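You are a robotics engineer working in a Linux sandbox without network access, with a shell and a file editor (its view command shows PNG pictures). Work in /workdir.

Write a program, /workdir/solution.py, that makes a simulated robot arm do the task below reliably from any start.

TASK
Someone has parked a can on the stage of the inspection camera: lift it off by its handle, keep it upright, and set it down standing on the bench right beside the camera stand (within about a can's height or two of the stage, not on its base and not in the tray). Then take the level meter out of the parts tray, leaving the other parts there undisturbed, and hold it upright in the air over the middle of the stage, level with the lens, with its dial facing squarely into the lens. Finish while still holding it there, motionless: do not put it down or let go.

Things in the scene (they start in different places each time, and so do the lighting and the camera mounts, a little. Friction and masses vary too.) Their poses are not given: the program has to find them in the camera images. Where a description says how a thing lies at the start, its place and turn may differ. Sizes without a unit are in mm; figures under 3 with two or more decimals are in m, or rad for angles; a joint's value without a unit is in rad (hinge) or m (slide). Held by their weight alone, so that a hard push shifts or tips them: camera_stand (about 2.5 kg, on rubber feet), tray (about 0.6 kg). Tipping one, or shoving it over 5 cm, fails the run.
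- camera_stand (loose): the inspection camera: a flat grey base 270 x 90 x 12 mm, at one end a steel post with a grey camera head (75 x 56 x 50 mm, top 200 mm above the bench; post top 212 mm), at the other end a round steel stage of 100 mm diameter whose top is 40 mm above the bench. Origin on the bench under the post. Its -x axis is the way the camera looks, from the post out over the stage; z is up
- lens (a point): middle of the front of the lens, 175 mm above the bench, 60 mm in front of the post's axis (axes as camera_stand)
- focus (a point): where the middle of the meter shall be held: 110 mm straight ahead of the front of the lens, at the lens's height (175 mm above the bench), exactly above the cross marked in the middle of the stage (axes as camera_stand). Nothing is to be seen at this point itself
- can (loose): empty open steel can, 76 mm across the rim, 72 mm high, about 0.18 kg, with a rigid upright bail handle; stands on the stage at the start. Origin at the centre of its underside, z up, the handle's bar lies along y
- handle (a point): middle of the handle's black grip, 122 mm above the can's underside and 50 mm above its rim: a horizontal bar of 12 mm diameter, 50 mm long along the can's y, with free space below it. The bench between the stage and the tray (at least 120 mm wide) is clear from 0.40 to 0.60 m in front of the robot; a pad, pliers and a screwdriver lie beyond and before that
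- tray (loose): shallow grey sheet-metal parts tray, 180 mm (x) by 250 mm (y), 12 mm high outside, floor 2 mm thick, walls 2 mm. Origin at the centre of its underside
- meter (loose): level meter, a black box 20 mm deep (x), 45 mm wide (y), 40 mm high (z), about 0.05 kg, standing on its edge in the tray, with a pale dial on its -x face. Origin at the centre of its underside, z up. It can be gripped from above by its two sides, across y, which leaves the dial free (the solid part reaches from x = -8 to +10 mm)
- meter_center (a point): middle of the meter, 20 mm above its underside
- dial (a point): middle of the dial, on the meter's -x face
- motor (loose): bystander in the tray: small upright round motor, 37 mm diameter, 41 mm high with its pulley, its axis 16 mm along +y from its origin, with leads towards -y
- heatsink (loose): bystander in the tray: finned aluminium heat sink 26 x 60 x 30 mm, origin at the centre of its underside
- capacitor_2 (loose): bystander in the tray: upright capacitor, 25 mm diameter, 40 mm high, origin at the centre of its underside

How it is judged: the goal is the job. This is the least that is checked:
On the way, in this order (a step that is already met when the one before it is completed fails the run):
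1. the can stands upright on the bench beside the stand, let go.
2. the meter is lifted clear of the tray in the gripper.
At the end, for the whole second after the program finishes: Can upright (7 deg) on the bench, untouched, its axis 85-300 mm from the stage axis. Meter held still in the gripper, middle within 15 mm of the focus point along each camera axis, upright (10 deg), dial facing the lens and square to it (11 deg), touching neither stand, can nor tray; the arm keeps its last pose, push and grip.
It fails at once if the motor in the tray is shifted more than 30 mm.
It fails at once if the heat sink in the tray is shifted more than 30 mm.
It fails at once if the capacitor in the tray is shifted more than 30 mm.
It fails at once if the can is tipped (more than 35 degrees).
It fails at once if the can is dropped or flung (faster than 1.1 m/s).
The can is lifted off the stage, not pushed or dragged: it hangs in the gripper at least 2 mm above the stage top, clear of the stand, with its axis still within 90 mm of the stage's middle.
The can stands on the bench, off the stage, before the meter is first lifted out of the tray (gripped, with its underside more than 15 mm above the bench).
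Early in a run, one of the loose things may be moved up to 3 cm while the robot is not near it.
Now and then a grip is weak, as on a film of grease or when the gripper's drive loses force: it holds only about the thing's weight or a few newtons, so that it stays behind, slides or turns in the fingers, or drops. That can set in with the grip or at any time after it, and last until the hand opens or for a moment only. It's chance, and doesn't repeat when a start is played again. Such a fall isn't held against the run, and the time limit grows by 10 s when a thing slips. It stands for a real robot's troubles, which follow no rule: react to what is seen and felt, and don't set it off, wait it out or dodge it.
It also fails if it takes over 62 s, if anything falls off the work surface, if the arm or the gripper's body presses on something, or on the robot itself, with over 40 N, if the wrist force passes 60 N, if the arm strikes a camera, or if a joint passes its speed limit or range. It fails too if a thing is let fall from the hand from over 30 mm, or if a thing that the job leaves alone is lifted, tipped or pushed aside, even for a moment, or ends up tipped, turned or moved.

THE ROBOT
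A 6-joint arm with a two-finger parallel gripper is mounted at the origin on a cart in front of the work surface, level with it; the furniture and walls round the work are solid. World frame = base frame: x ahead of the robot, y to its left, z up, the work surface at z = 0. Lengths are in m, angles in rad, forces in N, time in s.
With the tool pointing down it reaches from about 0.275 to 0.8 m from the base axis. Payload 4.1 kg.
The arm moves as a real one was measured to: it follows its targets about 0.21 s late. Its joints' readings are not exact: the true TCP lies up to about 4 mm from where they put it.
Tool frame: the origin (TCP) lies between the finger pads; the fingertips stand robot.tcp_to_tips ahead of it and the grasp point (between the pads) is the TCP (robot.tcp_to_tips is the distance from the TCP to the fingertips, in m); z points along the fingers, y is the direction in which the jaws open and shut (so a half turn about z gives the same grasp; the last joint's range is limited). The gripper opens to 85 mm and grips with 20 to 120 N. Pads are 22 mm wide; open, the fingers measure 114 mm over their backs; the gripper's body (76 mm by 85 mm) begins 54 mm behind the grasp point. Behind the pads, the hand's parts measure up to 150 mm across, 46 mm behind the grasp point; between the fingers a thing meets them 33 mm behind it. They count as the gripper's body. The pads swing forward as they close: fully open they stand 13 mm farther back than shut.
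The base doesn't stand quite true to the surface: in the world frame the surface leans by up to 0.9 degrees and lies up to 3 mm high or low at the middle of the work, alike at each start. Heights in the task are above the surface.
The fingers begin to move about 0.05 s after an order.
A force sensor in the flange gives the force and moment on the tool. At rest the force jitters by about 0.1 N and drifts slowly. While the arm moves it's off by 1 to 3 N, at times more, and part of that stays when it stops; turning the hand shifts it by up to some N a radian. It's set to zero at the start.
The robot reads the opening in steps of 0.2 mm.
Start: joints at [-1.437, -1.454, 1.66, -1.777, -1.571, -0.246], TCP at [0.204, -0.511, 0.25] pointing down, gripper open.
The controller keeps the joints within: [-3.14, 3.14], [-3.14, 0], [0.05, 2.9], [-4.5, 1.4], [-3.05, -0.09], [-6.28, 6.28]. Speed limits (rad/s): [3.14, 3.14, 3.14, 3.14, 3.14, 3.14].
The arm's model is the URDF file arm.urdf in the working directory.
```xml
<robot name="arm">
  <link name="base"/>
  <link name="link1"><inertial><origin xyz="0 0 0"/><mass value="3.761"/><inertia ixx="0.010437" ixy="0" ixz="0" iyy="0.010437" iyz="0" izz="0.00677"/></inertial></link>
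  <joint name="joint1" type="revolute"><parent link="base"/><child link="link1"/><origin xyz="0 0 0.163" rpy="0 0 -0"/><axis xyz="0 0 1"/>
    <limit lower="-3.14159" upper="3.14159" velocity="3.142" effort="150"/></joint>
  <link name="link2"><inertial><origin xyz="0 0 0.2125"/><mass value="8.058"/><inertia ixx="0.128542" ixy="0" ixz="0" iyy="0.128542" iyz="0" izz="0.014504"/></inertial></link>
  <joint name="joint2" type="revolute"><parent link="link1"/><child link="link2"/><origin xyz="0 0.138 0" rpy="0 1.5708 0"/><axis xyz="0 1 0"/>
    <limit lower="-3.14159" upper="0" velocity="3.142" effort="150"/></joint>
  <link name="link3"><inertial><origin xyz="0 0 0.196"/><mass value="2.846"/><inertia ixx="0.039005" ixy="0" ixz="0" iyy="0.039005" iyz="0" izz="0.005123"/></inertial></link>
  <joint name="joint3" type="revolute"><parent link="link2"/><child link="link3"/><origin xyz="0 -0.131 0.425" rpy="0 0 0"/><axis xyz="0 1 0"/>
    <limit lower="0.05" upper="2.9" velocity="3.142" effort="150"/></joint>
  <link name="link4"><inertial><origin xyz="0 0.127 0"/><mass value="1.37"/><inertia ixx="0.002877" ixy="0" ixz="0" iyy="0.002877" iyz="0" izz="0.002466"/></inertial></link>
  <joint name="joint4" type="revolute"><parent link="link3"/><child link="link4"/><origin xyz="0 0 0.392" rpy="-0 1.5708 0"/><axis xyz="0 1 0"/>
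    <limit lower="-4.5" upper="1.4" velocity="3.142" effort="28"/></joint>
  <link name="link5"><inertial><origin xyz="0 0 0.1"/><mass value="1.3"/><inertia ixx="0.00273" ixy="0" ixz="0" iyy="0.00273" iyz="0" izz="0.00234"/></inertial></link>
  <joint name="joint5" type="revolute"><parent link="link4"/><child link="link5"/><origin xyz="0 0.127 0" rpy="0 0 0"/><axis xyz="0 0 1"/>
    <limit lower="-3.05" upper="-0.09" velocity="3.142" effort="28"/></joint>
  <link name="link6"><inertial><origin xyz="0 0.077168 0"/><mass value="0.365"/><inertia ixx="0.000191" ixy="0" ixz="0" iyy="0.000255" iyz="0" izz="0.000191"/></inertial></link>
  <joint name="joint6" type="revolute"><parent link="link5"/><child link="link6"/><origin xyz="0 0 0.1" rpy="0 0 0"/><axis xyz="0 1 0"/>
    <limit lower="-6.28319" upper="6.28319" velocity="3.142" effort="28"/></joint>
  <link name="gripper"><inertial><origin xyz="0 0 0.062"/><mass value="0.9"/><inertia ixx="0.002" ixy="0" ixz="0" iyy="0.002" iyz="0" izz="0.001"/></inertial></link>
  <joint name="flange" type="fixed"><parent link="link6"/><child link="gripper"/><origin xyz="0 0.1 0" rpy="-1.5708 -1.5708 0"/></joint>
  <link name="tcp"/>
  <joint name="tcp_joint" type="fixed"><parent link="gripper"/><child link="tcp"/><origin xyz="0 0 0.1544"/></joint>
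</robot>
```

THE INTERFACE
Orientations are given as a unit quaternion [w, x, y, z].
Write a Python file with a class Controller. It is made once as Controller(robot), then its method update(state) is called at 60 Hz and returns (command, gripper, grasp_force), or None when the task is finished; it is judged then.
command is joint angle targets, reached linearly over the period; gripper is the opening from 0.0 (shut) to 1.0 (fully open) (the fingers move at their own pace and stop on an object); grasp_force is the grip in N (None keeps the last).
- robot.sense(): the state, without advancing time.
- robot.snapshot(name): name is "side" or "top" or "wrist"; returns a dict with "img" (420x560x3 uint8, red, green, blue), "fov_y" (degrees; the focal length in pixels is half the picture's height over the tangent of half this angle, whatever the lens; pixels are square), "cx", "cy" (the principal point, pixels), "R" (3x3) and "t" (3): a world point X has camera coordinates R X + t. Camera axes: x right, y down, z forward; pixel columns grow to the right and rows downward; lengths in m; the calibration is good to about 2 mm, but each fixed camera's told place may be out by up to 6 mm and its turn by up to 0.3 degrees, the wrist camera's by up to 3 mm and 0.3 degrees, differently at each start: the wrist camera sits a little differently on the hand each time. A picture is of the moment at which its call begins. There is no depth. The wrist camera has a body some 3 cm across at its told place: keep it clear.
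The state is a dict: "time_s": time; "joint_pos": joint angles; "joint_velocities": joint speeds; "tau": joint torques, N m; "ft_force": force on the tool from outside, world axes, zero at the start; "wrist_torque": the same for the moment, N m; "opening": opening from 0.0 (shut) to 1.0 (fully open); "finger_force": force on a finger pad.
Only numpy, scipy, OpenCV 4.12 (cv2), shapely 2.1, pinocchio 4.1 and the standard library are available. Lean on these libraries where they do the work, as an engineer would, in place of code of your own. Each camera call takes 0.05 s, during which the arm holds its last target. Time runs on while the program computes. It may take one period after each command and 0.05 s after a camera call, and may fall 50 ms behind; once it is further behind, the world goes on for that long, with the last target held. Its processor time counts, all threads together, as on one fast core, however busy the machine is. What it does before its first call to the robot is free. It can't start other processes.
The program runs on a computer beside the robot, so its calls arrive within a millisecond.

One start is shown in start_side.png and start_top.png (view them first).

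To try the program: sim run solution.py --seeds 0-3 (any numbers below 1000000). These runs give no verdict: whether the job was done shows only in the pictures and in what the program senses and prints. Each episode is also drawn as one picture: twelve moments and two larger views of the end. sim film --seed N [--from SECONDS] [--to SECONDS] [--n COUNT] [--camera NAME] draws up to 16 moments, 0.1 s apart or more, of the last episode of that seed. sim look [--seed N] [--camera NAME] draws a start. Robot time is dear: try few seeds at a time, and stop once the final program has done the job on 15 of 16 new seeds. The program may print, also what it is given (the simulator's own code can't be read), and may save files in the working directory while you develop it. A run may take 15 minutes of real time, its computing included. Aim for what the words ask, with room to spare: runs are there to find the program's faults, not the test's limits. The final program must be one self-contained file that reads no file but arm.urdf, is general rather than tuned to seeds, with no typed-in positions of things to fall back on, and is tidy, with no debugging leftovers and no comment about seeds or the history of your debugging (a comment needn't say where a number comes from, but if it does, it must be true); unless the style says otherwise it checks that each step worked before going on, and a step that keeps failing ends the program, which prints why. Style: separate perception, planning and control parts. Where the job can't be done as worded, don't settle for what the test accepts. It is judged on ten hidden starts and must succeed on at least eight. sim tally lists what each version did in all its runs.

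```bash
cd /workdir; ls -la; cat arm.urdf | head -5; sim --help; nproc; python3 -V
```

View /workdir/start_side.png

View /workdir/start_top.png

```text
total 604
drwxr-xr-x  3 agent agent   4096 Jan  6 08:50 .
drwxr-xr-x 23 root  root    4096 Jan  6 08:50 ..
-rw-r--r--  1 agent agent   2853 Jan  1  1970 arm.urdf
drwxr-xr-x  2 agent agent   4096 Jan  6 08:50 pics
-rw-r--r--  1 agent agent 296411 Jan  1  1970 start_side.png
-rw-r--r--  1 agent agent 302119 Jan  1  1970 start_top.png
<robot name="arm">
  <link name="base"/>
  <link name="link1"><inertial><origin xyz="0 0 0"/><mass value="3.761"/><inertia ixx="0.010437" ixy="0" ixz="0" iyy="0.010437" iyz="0" izz="0.00677"/></inertial></link>
  <joint name="joint1" type="revolute"><parent link="base"/><child link="link1"/><origin xyz="0 0 0.163" rpy="0 0 -0"/><axis xyz="0 0 1"/>
    <limit lower="-3.14159" upper="3.14159" velocity="3.142" effort="150"/></joint>
usage: sim [-h] {run,look,film,tally} ...

positional arguments:
  {run,look,film,tally}

options:
  -h, --help            show this help message and exit
4
Python 3.13.15
```

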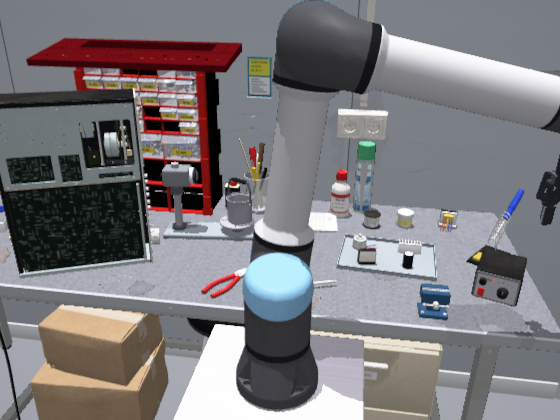

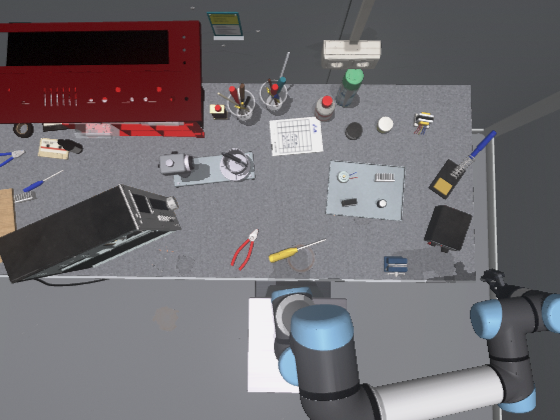

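```bash
cd /workdir; for c in run look film tally; do sim $c --help; done; ls pics; for s in 0 1 2 3; do sim look --seed $s; done; ls pics
```

```text
usage: sim run [-h] [--seeds SEEDS] [--film] program

positional arguments:
  program

options:
  -h, --help     show this help message and exit
  --seeds SEEDS
  --film
usage: sim look [-h] [--seed SEED] [--camera CAMERA]

options:
  -h, --help       show this help message and exit
  --seed SEED
  --camera CAMERA
usage: sim film [-h] [--seed SEED] [--from START] [--to STOP] [--n N]
                [--camera CAMERA]

options:
  -h, --help       show this help message and exit
  --seed SEED
  --from START
  --to STOP
  --n N
  --camera CAMERA
usage: sim tally [-h] [program]

positional arguments:
  program

options:
  -h, --help  show this help message and exit
picture: /workdir/pics/look_1.png
picture: /workdir/pics/look_2.png
picture: /workdir/pics/look_3.png
picture: /workdir/pics/look_4.png
look_1.png
look_2.png
look_3.png
look_4.png
```

```bash
cd /workdir; python3 -c "
import cv2
for i in range(1,5): print(cv2.imread(f'pics/look_{i}.png').shape)"
```

View /workdir/pics/look_2.png

```text
(420, 560, 3)
(420, 560, 3)
(420, 560, 3)
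(420, 560, 3)
```

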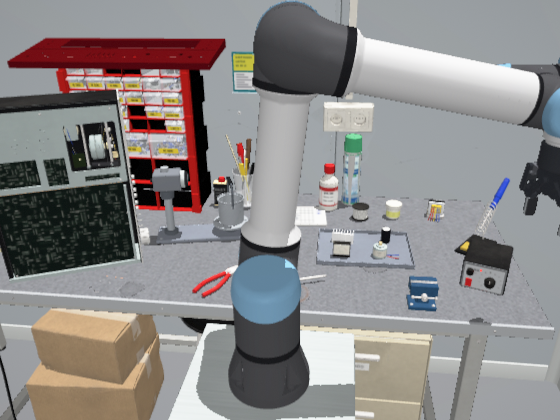

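```bash
cd /workdir; for s in 0 1 2 3 4 5 6 7 8 9 10 11; do sim look --seed $s --camera top; done; sim look --seed 0 --camera wrist; python3 -c "
import cv2,numpy as np
ims=[cv2.resize(cv2.imread(f'pics/look_{i}.png')[90:270,120:440],None,fx=2,fy=2,interpolation=cv2.INTER_CUBIC) for i in range(5,17)]
cv2.imwrite('m.png',np.vstack([np.hstack(ims[i:i+3]) for i in range(0,12,3)]))"
```

View /workdir/m.png

View /workdir/pics/look_17.png

```text
picture: /workdir/pics/look_5.png
picture: /workdir/pics/look_6.png
picture: /workdir/pics/look_7.png
picture: /workdir/pics/look_8.png
picture: /workdir/pics/look_9.png
picture: /workdir/pics/look_10.png
picture: /workdir/pics/look_11.png
picture: /workdir/pics/look_12.png
picture: /workdir/pics/look_13.png
picture: /workdir/pics/look_14.png
picture: /workdir/pics/look_15.png
picture: /workdir/pics/look_16.png
picture: /workdir/pics/look_17.png
```

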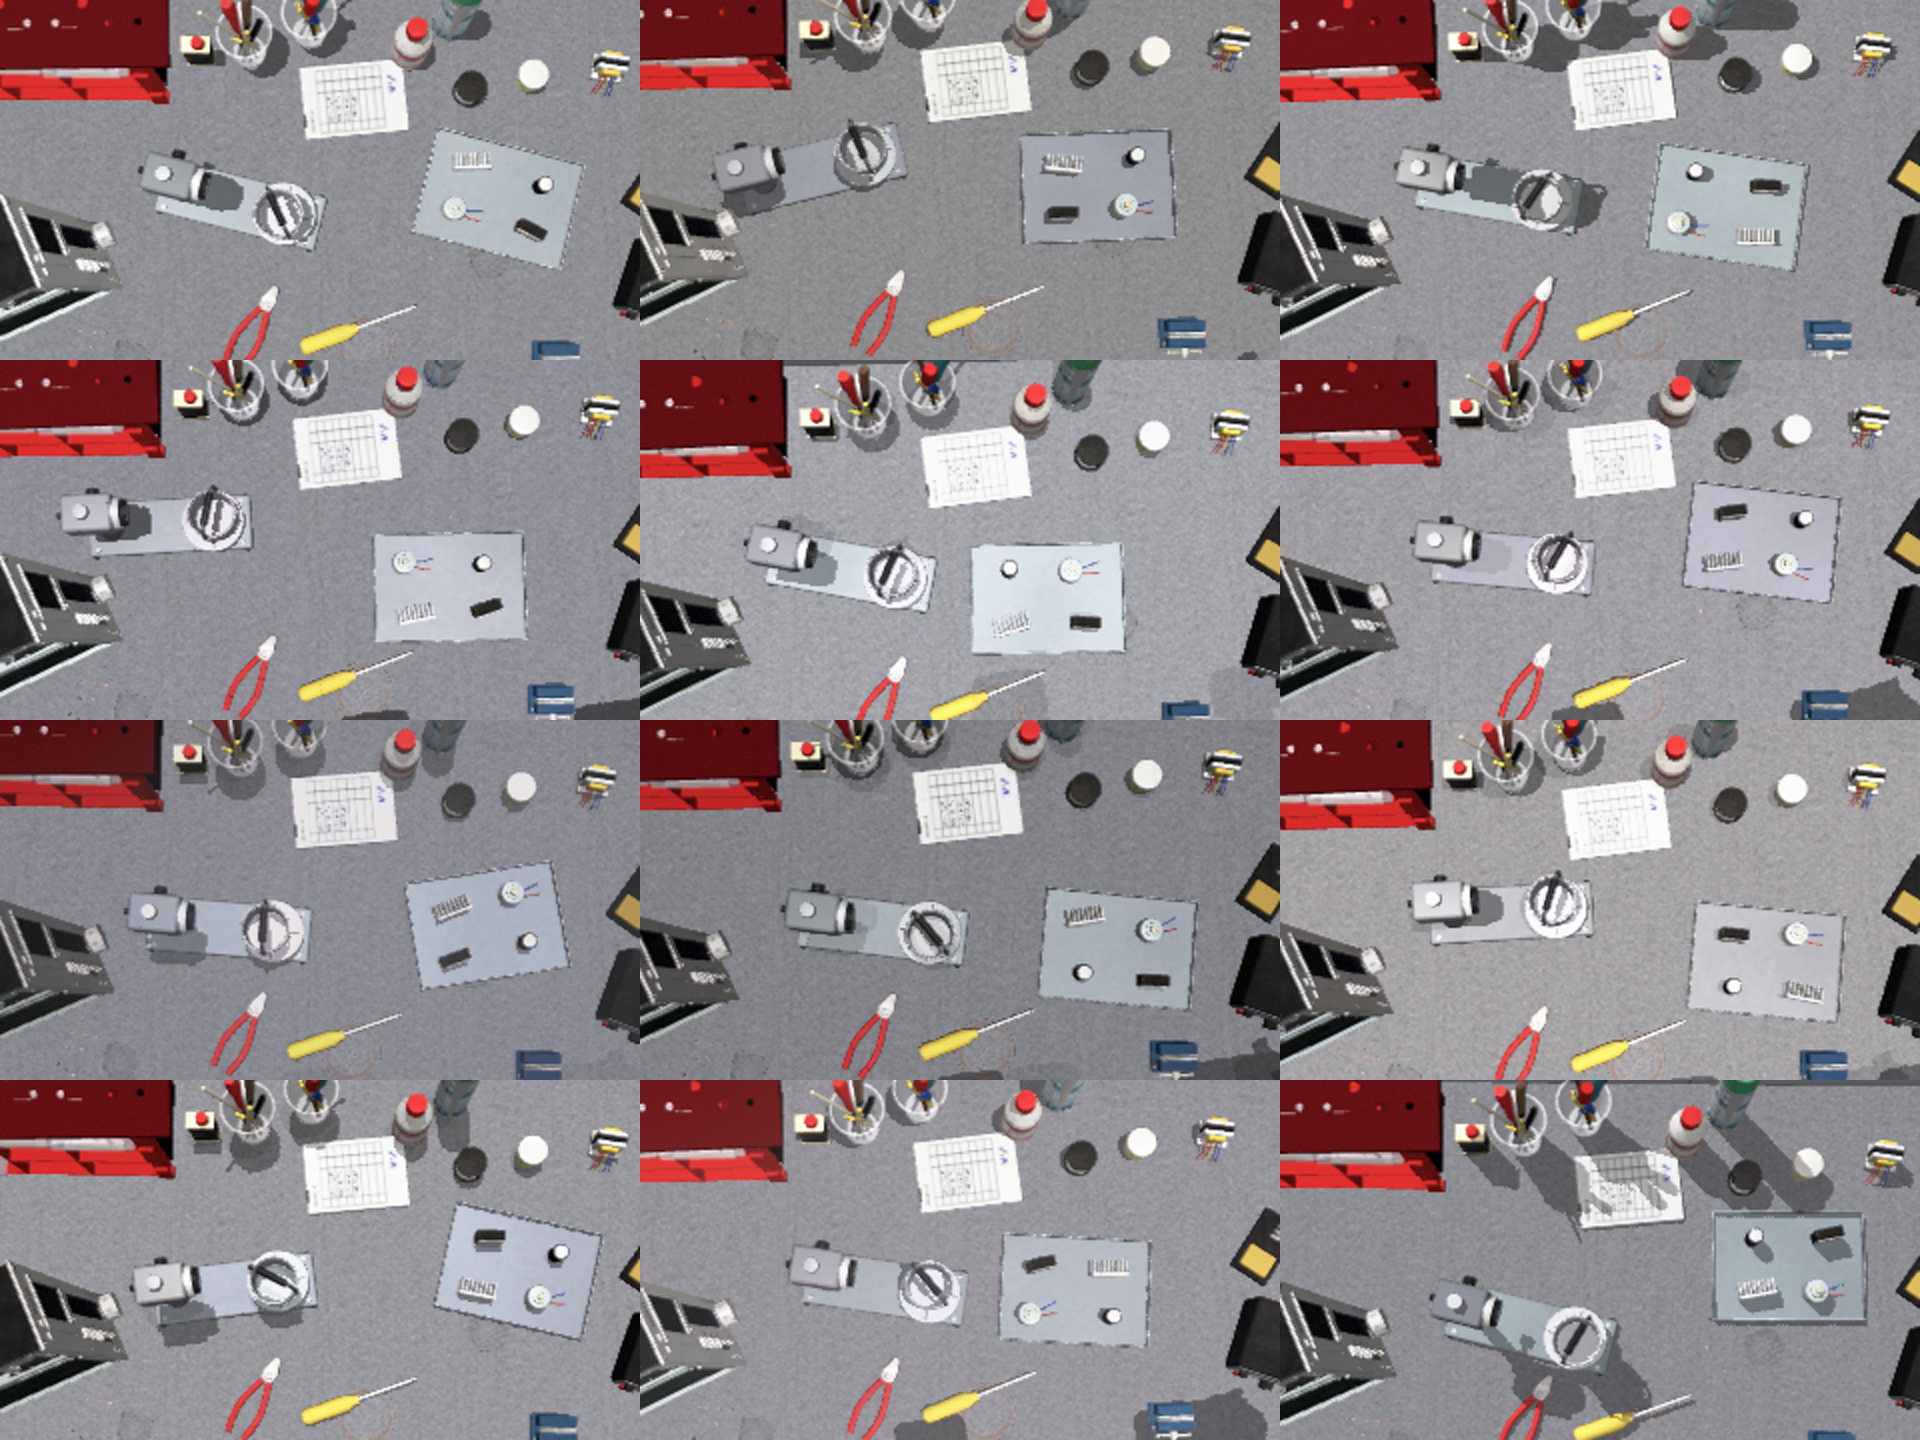

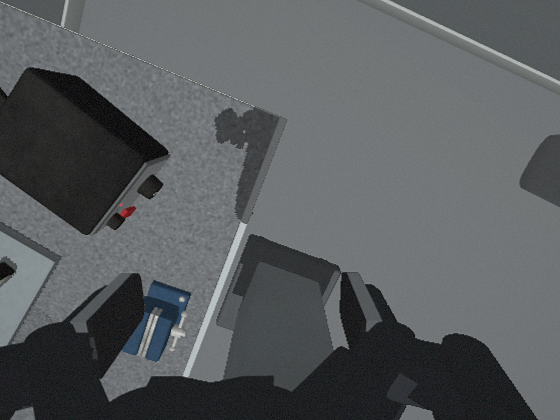

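```bash
cd /workdir; mkdir -p dev data; cat > dev/probe.py <<'E'
import numpy as np, pinocchio as pin
np.set_printoptions(precision=4,suppress=True)
class Controller:
    def __init__(s,r):
        s.r=r
        print([a for a in dir(r) if not a.startswith('_')], r.tcp_to_tips)
        st=r.sense(); print(st)
        m=pin.buildModelFromUrdf('arm.urdf'); d=m.createData()
        pin.framesForwardKinematics(m,d,np.array(st['joint_pos'])); T=d.oMf[m.getFrameId('tcp')].homogeneous; print(T)
        for n in ['side','top','wrist']:
            c=r.snapshot(n); R=np.array(c['R']);t=np.array(c['t'])
            print(n,{k:v for k,v in c.items() if k!='img'}, -R.T@t)
        print('cam in tool',T[:3,:3].T@R.T, T[:3,:3].T@(-R.T@t-T[:3,3]))
    def update(s,st): return None
E
sim run dev/probe.py --seeds 0
```

```text
seed 0: ran (1.45 s)
  peaks (forces smoothed over 0.04 s; joint_speed as a share of its limit): {'wrist_N': 0.02, 'joint_speed': 0.0}
  printed:
    ['MotionError', 'sense', 'snapshot', 'tcp_to_tips'] 0.019
    {'time_s': 0.0, 'joint_pos': array([-1.4371, -1.4535,  1.66  , -1.7773, -1.5708, -0.2462]), 'joint_velocities': array([ 0.0018, -0.001 , -0.0032, -0.0014, -0.0029,  0.0001]), 'tau': array([ -0.2729, -27.6559, -22.7004,  -2.5184,  -0.0112,   0.0016]), 'ft_force': array([0., 0., 0.]), 'wrist_torque': array([-0.0001, -0.0011,  0.0007]), 'finger_force': 0.0, 'opening': 1.0007728337236534}
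    [[ 0.3708 -0.9287 -0.      0.2039]
     [-0.9287 -0.3708  0.     -0.5108]
     [-0.     -0.     -1.      0.2503]
     [ 0.      0.      0.      1.    ]]
    side {'fov_y': 45.09033152911457, 'cx': 280.6550022937426, 'cy': 214.02998302529508, 'R': array([[ 0.1255, -0.9917, -0.0279],
           [-0.4087, -0.0261, -0.9123],
           [ 0.904 ,  0.1258, -0.4086]]), 't': array([-0.0175,  0.3046,  0.9447])} [-0.7273 -0.1283  0.6634]
    top {'fov_y': 51.3893986477079, 'cx': 278.2844015626885, 'cy': 195.62274525596465, 'R': array([[ 0.0027, -1.    , -0.0069],
           [-0.9955, -0.002 , -0.0952],
           [ 0.0952,  0.0072, -0.9954]]), 't': array([0.0683, 0.4982, 1.3924])} [0.3632 0.0593 1.4339]
    wrist {'fov_y': 64.6812960056549, 'cx': 283.80713331256453, 'cy': 212.62737161016952, 'R': array([[-0.9286, -0.3712,  0.0017],
           [-0.3557,  0.891 ,  0.2821],
           [-0.1062,  0.2613, -0.9594]]), 't': array([-0.0194,  0.4912,  0.534 ])} [ 0.2134 -0.5844  0.3738]
    cam in tool [[ 0.0005 -0.9594 -0.2821]
     [ 1.     -0.      0.0018]
     [-0.0017 -0.2821  0.9594]] [ 0.0719  0.0185 -0.1235]
1 run
```

```bash
cd /workdir; cat > dev/collect.py <<'E'
import numpy as np, pinocchio as pin, pickle, time
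np.set_printoptions(precision=4,suppress=True)
m=pin.buildModelFromUrdf('arm.urdf'); d=m.createData(); F=m.getFrameId('tcp')
def fk(q):
    pin.framesForwardKinematics(m,d,np.array(q)); return d.oMf[F].copy()
def down(a): c,s=np.cos(a),np.sin(a); return np.array([[c,s,0],[s,-c,0],[0,0,-1.]])
def ik(p,R,q):
    q=q.copy()
    for i in range(30):
        T=fk(q); e=np.r_[p-T.translation,pin.log3(R@T.rotation.T)]
        if np.abs(e).max()<1e-6: break
        q+=np.linalg.solve(pin.computeFrameJacobian(m,d,q,F,pin.LOCAL_WORLD_ALIGNED),e)
    return q
class Controller:
    def __init__(s,r):
        s.r=r; s.st=r.sense(); s.q=np.array(s.st['joint_pos']); T=fk(s.q); s.p=T.translation; s.a=np.arctan2(T.rotation[1,0],T.rotation[0,0]); s.g=s.run(); s.o=1.; s.log=[]; s.tr=[]
    def move(s,p,a,T):
        p=np.array(p);p0,a0=s.p,s.a;n=int(T*60)
        for i in range(1,n+1):
            u=i/n;u=u**3*(10-15*u+6*u*u)
            s.q=ik(p0+(p-p0)*u,down(a0+(a-a0)*u),s.q); yield
        s.p,s.a=p,a
        for i in range(24): yield
    def snap(s,n):
        st=s.r.sense(); c=s.r.snapshot(n); c['name']=n;c['st']=st;s.log.append(c)
        if n=='wrist':
            T=fk(st['joint_pos']);R,t=c['R'],c['t']; print(st['time_s'],T.rotation.T@(-R.T@t-T.translation),T.translation-s.p,st['ft_force'])
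    def run(s):
        s.snap('top');s.snap('side')
        yield from s.move([.47,-.17,.25],-np.pi,2.0); s.snap('wrist');s.snap('top')
        s.o=.75
        yield from s.move([.47,-.17,.15],-np.pi,.6); s.snap('wrist')
        yield from s.move([.47,-.12,.30],-np.pi,.7)
        yield from s.move([.50,.16,.30],-np.pi,1.); s.snap('wrist');s.snap('top');s.snap('side')
        yield from s.move([.50,.13,.26],-1.5*np.pi,1.4); s.snap('wrist')
        pickle.dump((s.log,s.tr),open('data/c_%d.pkl'%int(abs(s.log[0]['cx'])*1000),'wb'))
    def update(s,st):
        s.st=st; s.tr.append((st,s.q.copy()))
        try: next(s.g)
        except StopIteration: return None
        return s.q,s.o,40
E
sim run dev/collect.py --seeds 0,1,11; ls data
```

```text
seed 0: ran (9.45 s)
  peaks (forces smoothed over 0.04 s; joint_speed as a share of its limit): {'wrist_N': 1.61, 'joint_speed': 0.81}
  printed:
    2.5 [ 0.0719  0.0184 -0.1235] [-0.0001 -0.0001  0.    ] [  5.6085 -14.0553  -0.3105]
    3.6 [ 0.0719  0.0185 -0.1234] [ 0.     -0.      0.0007] [  5.5678 -13.607   -0.237 ]
    6.15 [ 0.0719  0.0185 -0.1235] [-0.     -0.0007 -0.    ] [  6.1215 -13.9097  -0.4097]
    8.1 [ 0.0719  0.0184 -0.1235] [0. 0. 0.] [ -6.3236 -16.2151   0.3425]
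seed 1: ran (9.45 s)
  peaks (forces smoothed over 0.04 s; joint_speed as a share of its limit): {'wrist_N': 1.61, 'joint_speed': 0.81}
  printed:
    2.5 [ 0.0719  0.0185 -0.1235] [-0.0001 -0.0001  0.    ] [-9.6767  3.4192 -0.0096]
    3.6 [ 0.0719  0.0185 -0.1235] [ 0.     -0.      0.0007] [-9.1669  3.6551 -0.1176]
    6.15 [ 0.0719  0.0185 -0.1235] [-0.     -0.0007 -0.    ] [-9.5853  3.3273  0.0694]
    8.1 [ 0.0719  0.0184 -0.1235] [0.     0.     0.0001] [-5.1402 10.9498  0.5907]
seed 11: ran (9.45 s)
  peaks (forces smoothed over 0.04 s; joint_speed as a share of its limit): {'wrist_N': 1.61, 'joint_speed': 0.81}
  printed:
    2.5 [ 0.0719  0.0185 -0.1235] [-0.0001 -0.0002 -0.    ] [-1.8706  3.2149  0.4547]
    3.6 [ 0.0719  0.0185 -0.1235] [-0.     -0.      0.0007] [-1.6078  3.5544  0.5051]
    6.15 [ 0.0719  0.0185 -0.1235] [-0.     -0.0007 -0.    ] [-1.7449  3.7525  0.4427]
    8.1 [ 0.0719  0.0185 -0.1235] [-0.  0.  0.] [1.8617 4.7723 0.5036]
seed 0 drawn, picture: /workdir/pics/film_4_0.png
seed 1 drawn, picture: /workdir/pics/film_4_1.png
seed 11 drawn, picture: /workdir/pics/film_4_11.png
3 run
c_278284.pkl
```

```bash
cd /workdir; python3 -c "
import pickle,cv2,numpy as np
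L,tr=pickle.load(open('data/c_278284.pkl','rb'))
W=[cv2.resize(c['img'][...,::-1],None,fx=1.7,fy=1.7,interpolation=cv2.INTER_CUBIC) for c in L if c['name']=='wrist']
cv2.imwrite('m.png',np.vstack([np.hstack(W[:2]),np.hstack(W[2:])]))
W=[c['img'][...,::-1] for c in L if c['name']!='wrist']
cv2.imwrite('m2.png',np.vstack([np.hstack(W[:2]),np.hstack(W[2:4])]))
for c in L: print(c['name'],c['fov_y'],c['cx'],c['cy'],-c['R'].T@c['t'])
"
```

View /workdir/m.png

View /workdir/m2.png

View /workdir/pics/film_4_0.png

```text
top 51.3893986477079 278.2844015626885 195.62274525596465 [0.34052495 0.04562031 1.42716133]
side 45.09033152911457 280.6550022937426 214.02998302529508 [-0.72205823 -0.13098737  0.66841117]
wrist 64.6812960056549 283.80713331256453 212.62737161016952 [ 0.3979451 -0.1517656  0.373482 ]
top 51.3893986477079 278.2844015626885 195.62274525596465 [0.34052495 0.04562031 1.42716133]
wrist 64.6812960056549 283.80713331256453 212.62737161016952 [ 0.39810727 -0.15156101  0.27417272]
wrist 64.6812960056549 283.80713331256453 212.62737161016952 [0.42804585 0.17773971 0.42347808]
top 51.3893986477079 278.2844015626885 195.62274525596465 [0.34052495 0.04562031 1.42716133]
side 45.09033152911457 280.6550022937426 214.02998302529508 [-0.72205823 -0.13098737  0.66841117]
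wrist 64.6812960056549 283.80713331256453 212.62737161016952 [0.51832354 0.20198911 0.38352815]
```

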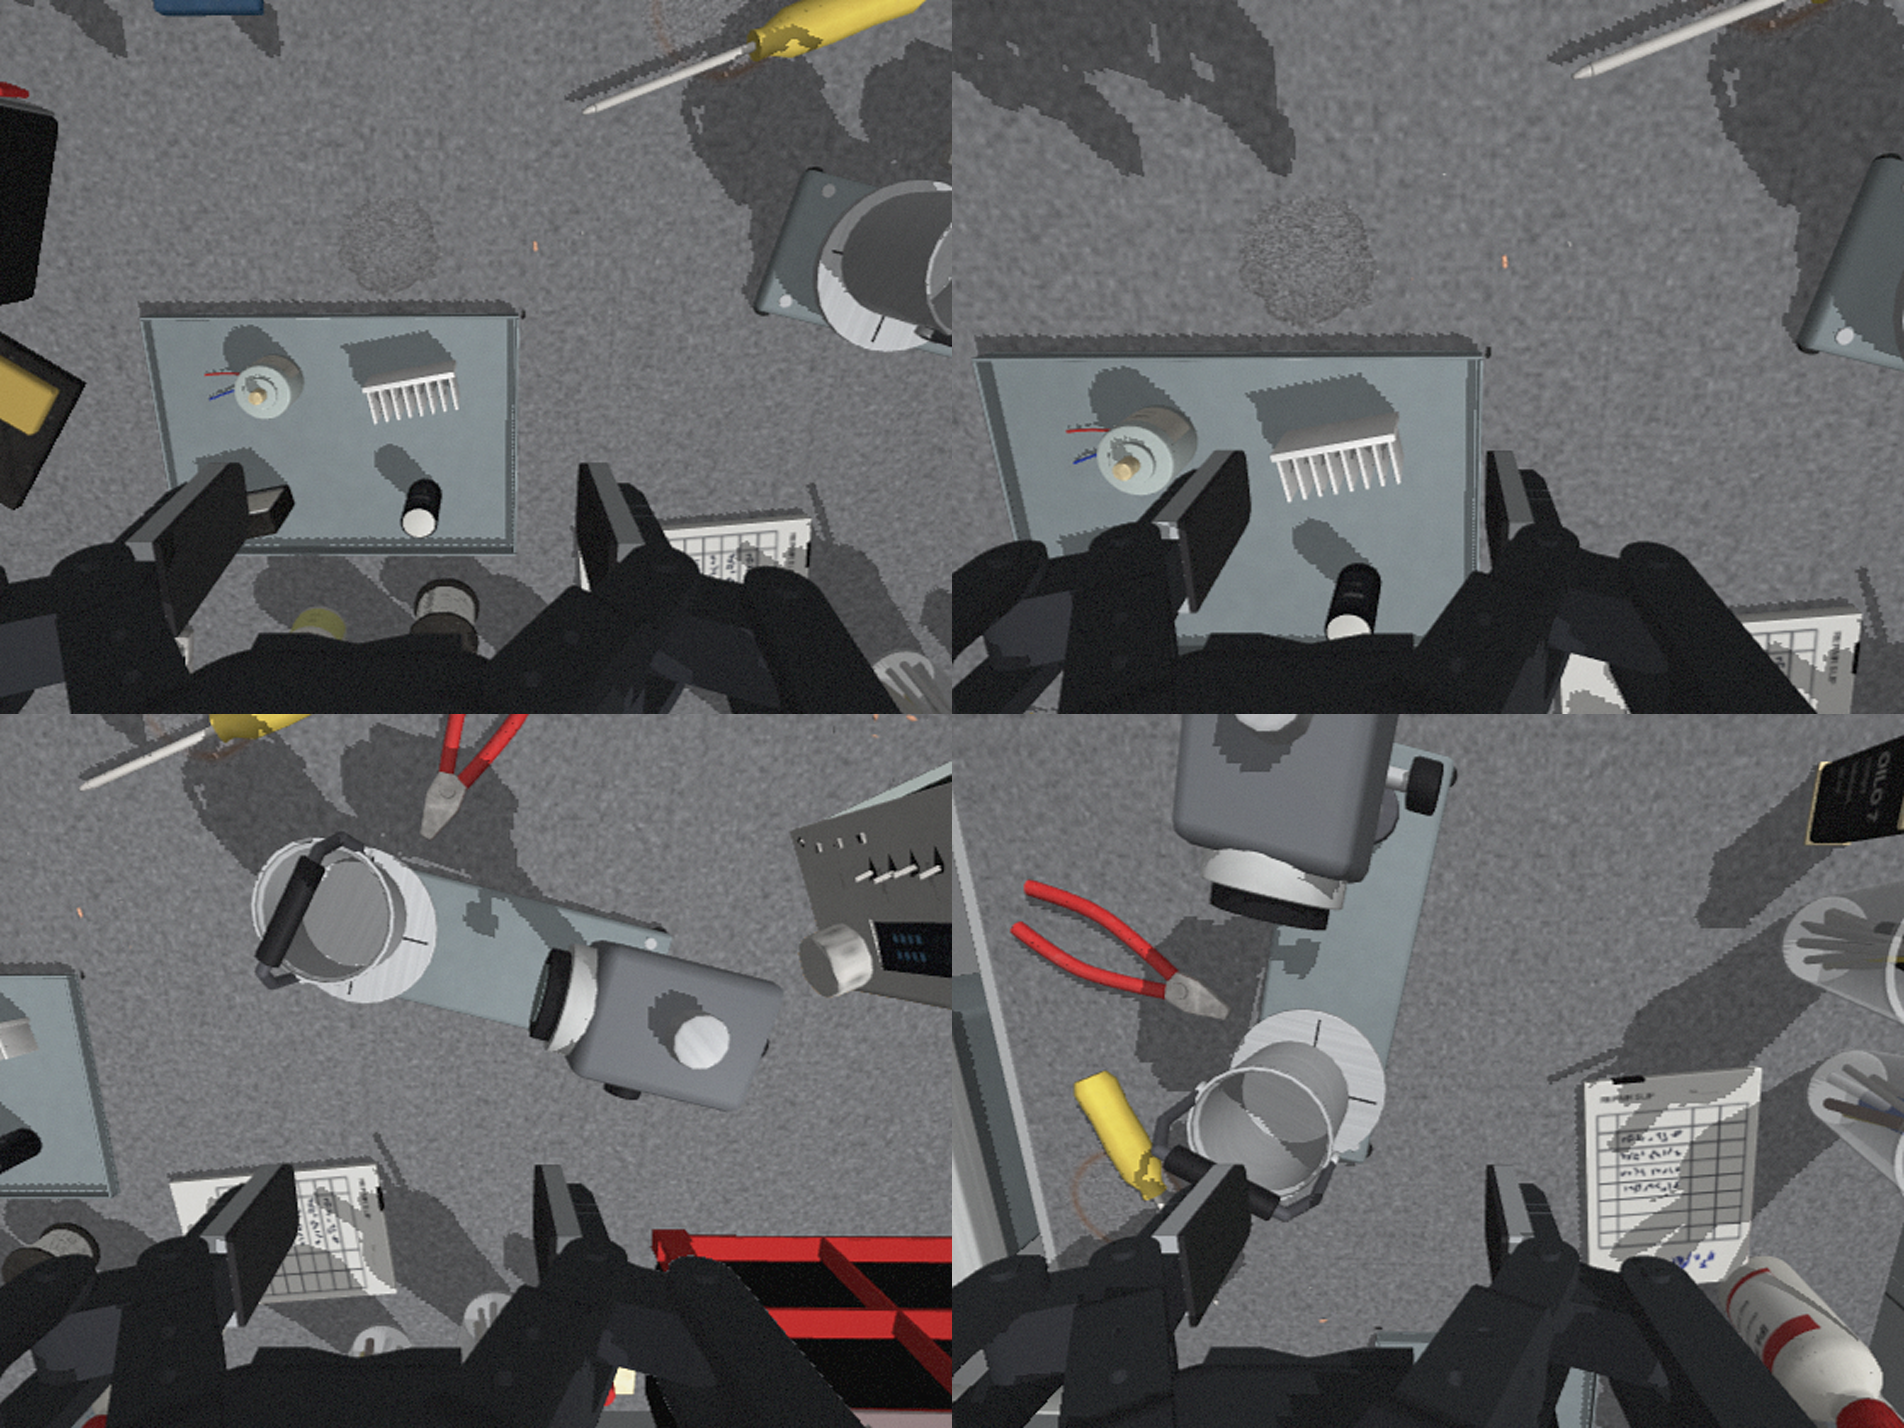

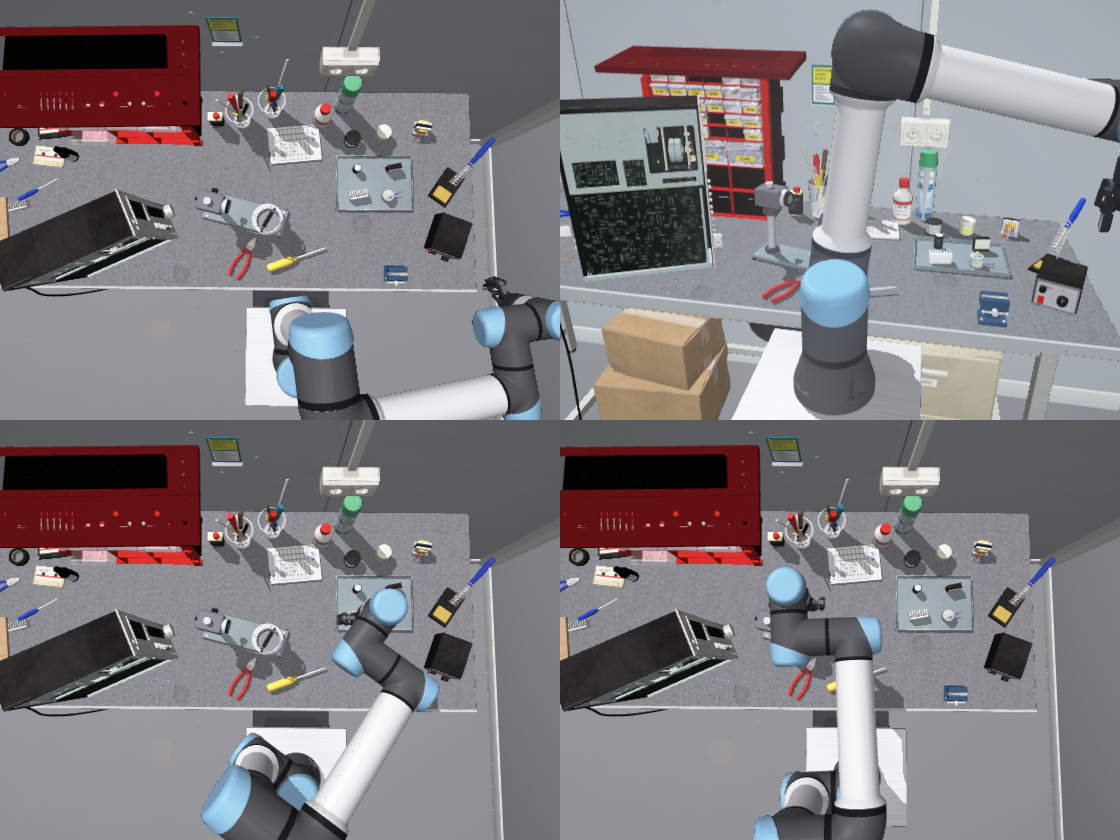

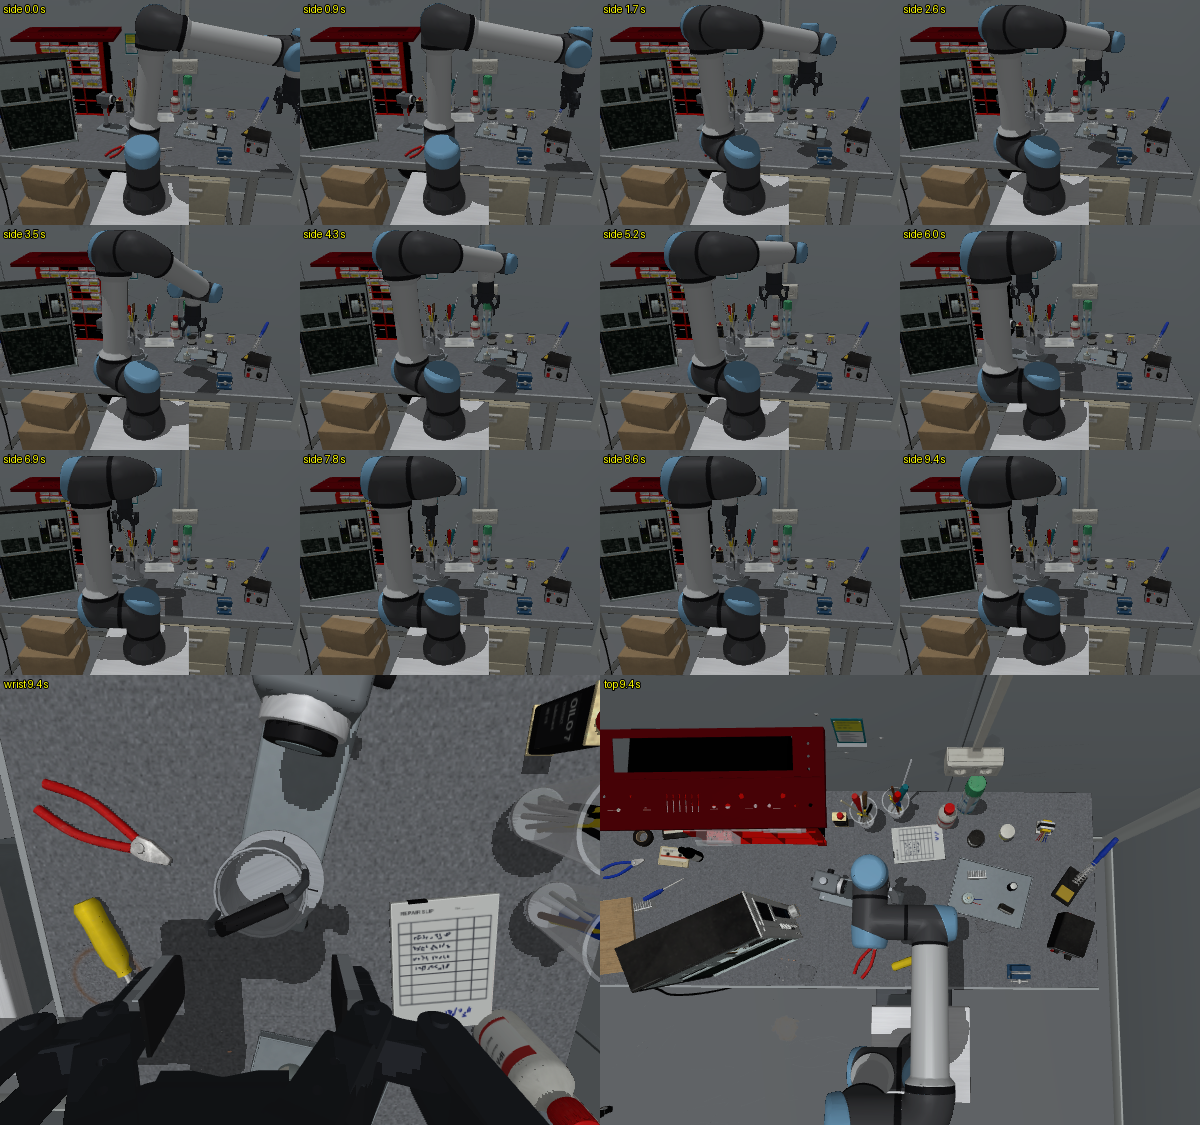

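```bash
cd /workdir; cat > dev/rect.py <<'E'
import pickle,cv2,numpy as np
def K(c):
    f=210/np.tan(np.radians(c['fov_y'])/2); return np.array([[f,0,c['cx']],[0,f,c['cy']],[0,0,1]])
def rect(c,o,a,z,x0,x1,y0,y1,res=.0005):
    ca,sa=np.cos(a),np.sin(a)
    A=np.array([[ca*res,sa*res,o[0]+ca*x0-sa*y1],[sa*res,-ca*res,o[1]+sa*x0+ca*y1],[0,0,z],[0,0,1]])
    H=K(c)@np.c_[c['R'],c['t']]@A
    im=cv2.warpPerspective(c['img'][...,::-1].copy(),H,(int((x1-x0)/res),int((y1-y0)/res)),flags=cv2.WARP_INVERSE_MAP|cv2.INTER_CUBIC)
    for x in np.arange(np.ceil(x0/.02)*.02,x1,.02):
        for y in np.arange(np.ceil(y0/.02)*.02,y1,.02):
            cv2.circle(im,(round((x-x0)/res),round((y1-y)/res)),3 if abs(x)<1e-6 or abs(y)<1e-6 else 1,(0,0,255),-1)
    return im
def back(c,u,v,z):
    d=c['R'].T@np.linalg.inv(K(c))@[u,v,1];o=-c['R'].T@c['t'];return o+d*(z-o[2])/d[2]
if __name__=='__main__':
    L,tr=pickle.load(open('data/c_278284.pkl','rb'))
    W=[c for c in L if c['name']=='wrist']
    o=back(W[2],701/1.7,(1042-714)/1.7,.212); s=back(W[3],(1308-952)/1.7,(1088-714)/1.7,.04); print(o,s,np.linalg.norm((o-s)[:2]))
    a=np.arctan2(*(o-s)[1::-1]);print(np.degrees(a))
    cv2.imwrite('m.png',np.vstack([np.hstack([rect(c,o,a,z,-.26,.08,-.07,.07,.0004) for c in W[2:]]) for z in (.012,.04,.175,.2)]))
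E
python3 dev/rect.py
python3 -c "
import pickle,numpy as np
L,tr=pickle.load(open('data/c_278284.pkl','rb'))
for s,q in tr[150:230:3]: print(round(s['time_s'],2),np.round(q-s['joint_pos'],4)[1:3],np.round(s['ft_force'],2),round(s['opening'],3),round(s['finger_force'],2))"
```

View /workdir/m.png

```text
[0.47680024 0.26215698 0.212     ] [0.43835476 0.09247616 0.04      ] 0.1739817019121391
77.23373637917659
2.7 [0.0019 0.0074] [-1.76  3.36  0.72] 0.935 0.0
2.75 [0.0055 0.0208] [-1.9   3.5   0.62] 0.858 0.0
2.8 [0.0115 0.0395] [-1.25  3.03  1.34] 0.776 0.0
2.85 [0.0193 0.0601] [-1.66  3.48  1.95] 0.751 0.0
2.9 [0.0282 0.0782] [-1.57  3.8   2.25] 0.75 0.0
2.95 [0.0368 0.09  ] [-1.66  3.56  2.34] 0.75 0.0
3.0 [0.0431 0.0938] [-1.5   4.18  1.44] 0.75 0.0
3.05 [0.0452 0.089 ] [-1.38  3.53  1.09] 0.75 0.0
3.1 [0.0422 0.0772] [-1.33  3.04  0.74] 0.75 0.0
3.15 [0.0347 0.0606] [-1.76  4.1  -0.04] 0.75 0.0
3.2 [0.0253 0.0433] [-1.94  3.29 -0.69] 0.75 0.0
3.25 [0.0171 0.0291] [-1.47  3.36 -1.17] 0.75 0.0
3.3 [0.0111 0.0191] [-1.8   3.58 -0.93] 0.75 0.0
3.35 [0.0071 0.0123] [-1.95  3.79 -0.37] 0.75 0.0
3.4 [0.0046 0.0079] [-1.64  3.89 -0.24] 0.75 0.0
3.45 [0.0029 0.0051] [-1.31  3.79  0.52] 0.75 0.0
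3.5 [0.0018 0.0031] [-1.51  4.    0.48] 0.75 0.0
3.55 [0.0011 0.002 ] [-1.84  3.68  0.81] 0.75 0.0
3.6 [0.0007 0.0012] [-1.61  3.55  0.51] 0.75 0.0
3.7 [-0.0004 -0.0001] [-1.81  3.7   0.54] 0.75 0.0
3.75 [-0.0048 -0.0042] [-1.53  3.76  0.19] 0.75 0.0
3.8 [-0.0142 -0.0131] [-1.56  3.44 -0.29] 0.75 0.0
3.85 [-0.0277 -0.0272] [-1.17  3.43 -0.59] 0.75 0.0
3.9 [-0.0425 -0.0456] [-1.53  3.41 -1.95] 0.75 0.0
3.95 [-0.0556 -0.0665] [-1.75  3.85 -1.3 ] 0.75 0.0
4.0 [-0.0642 -0.0875] [-1.08  3.34 -1.45] 0.75 0.0
4.05 [-0.067  -0.1056] [-1.9   3.63 -1.35] 0.75 0.0
```

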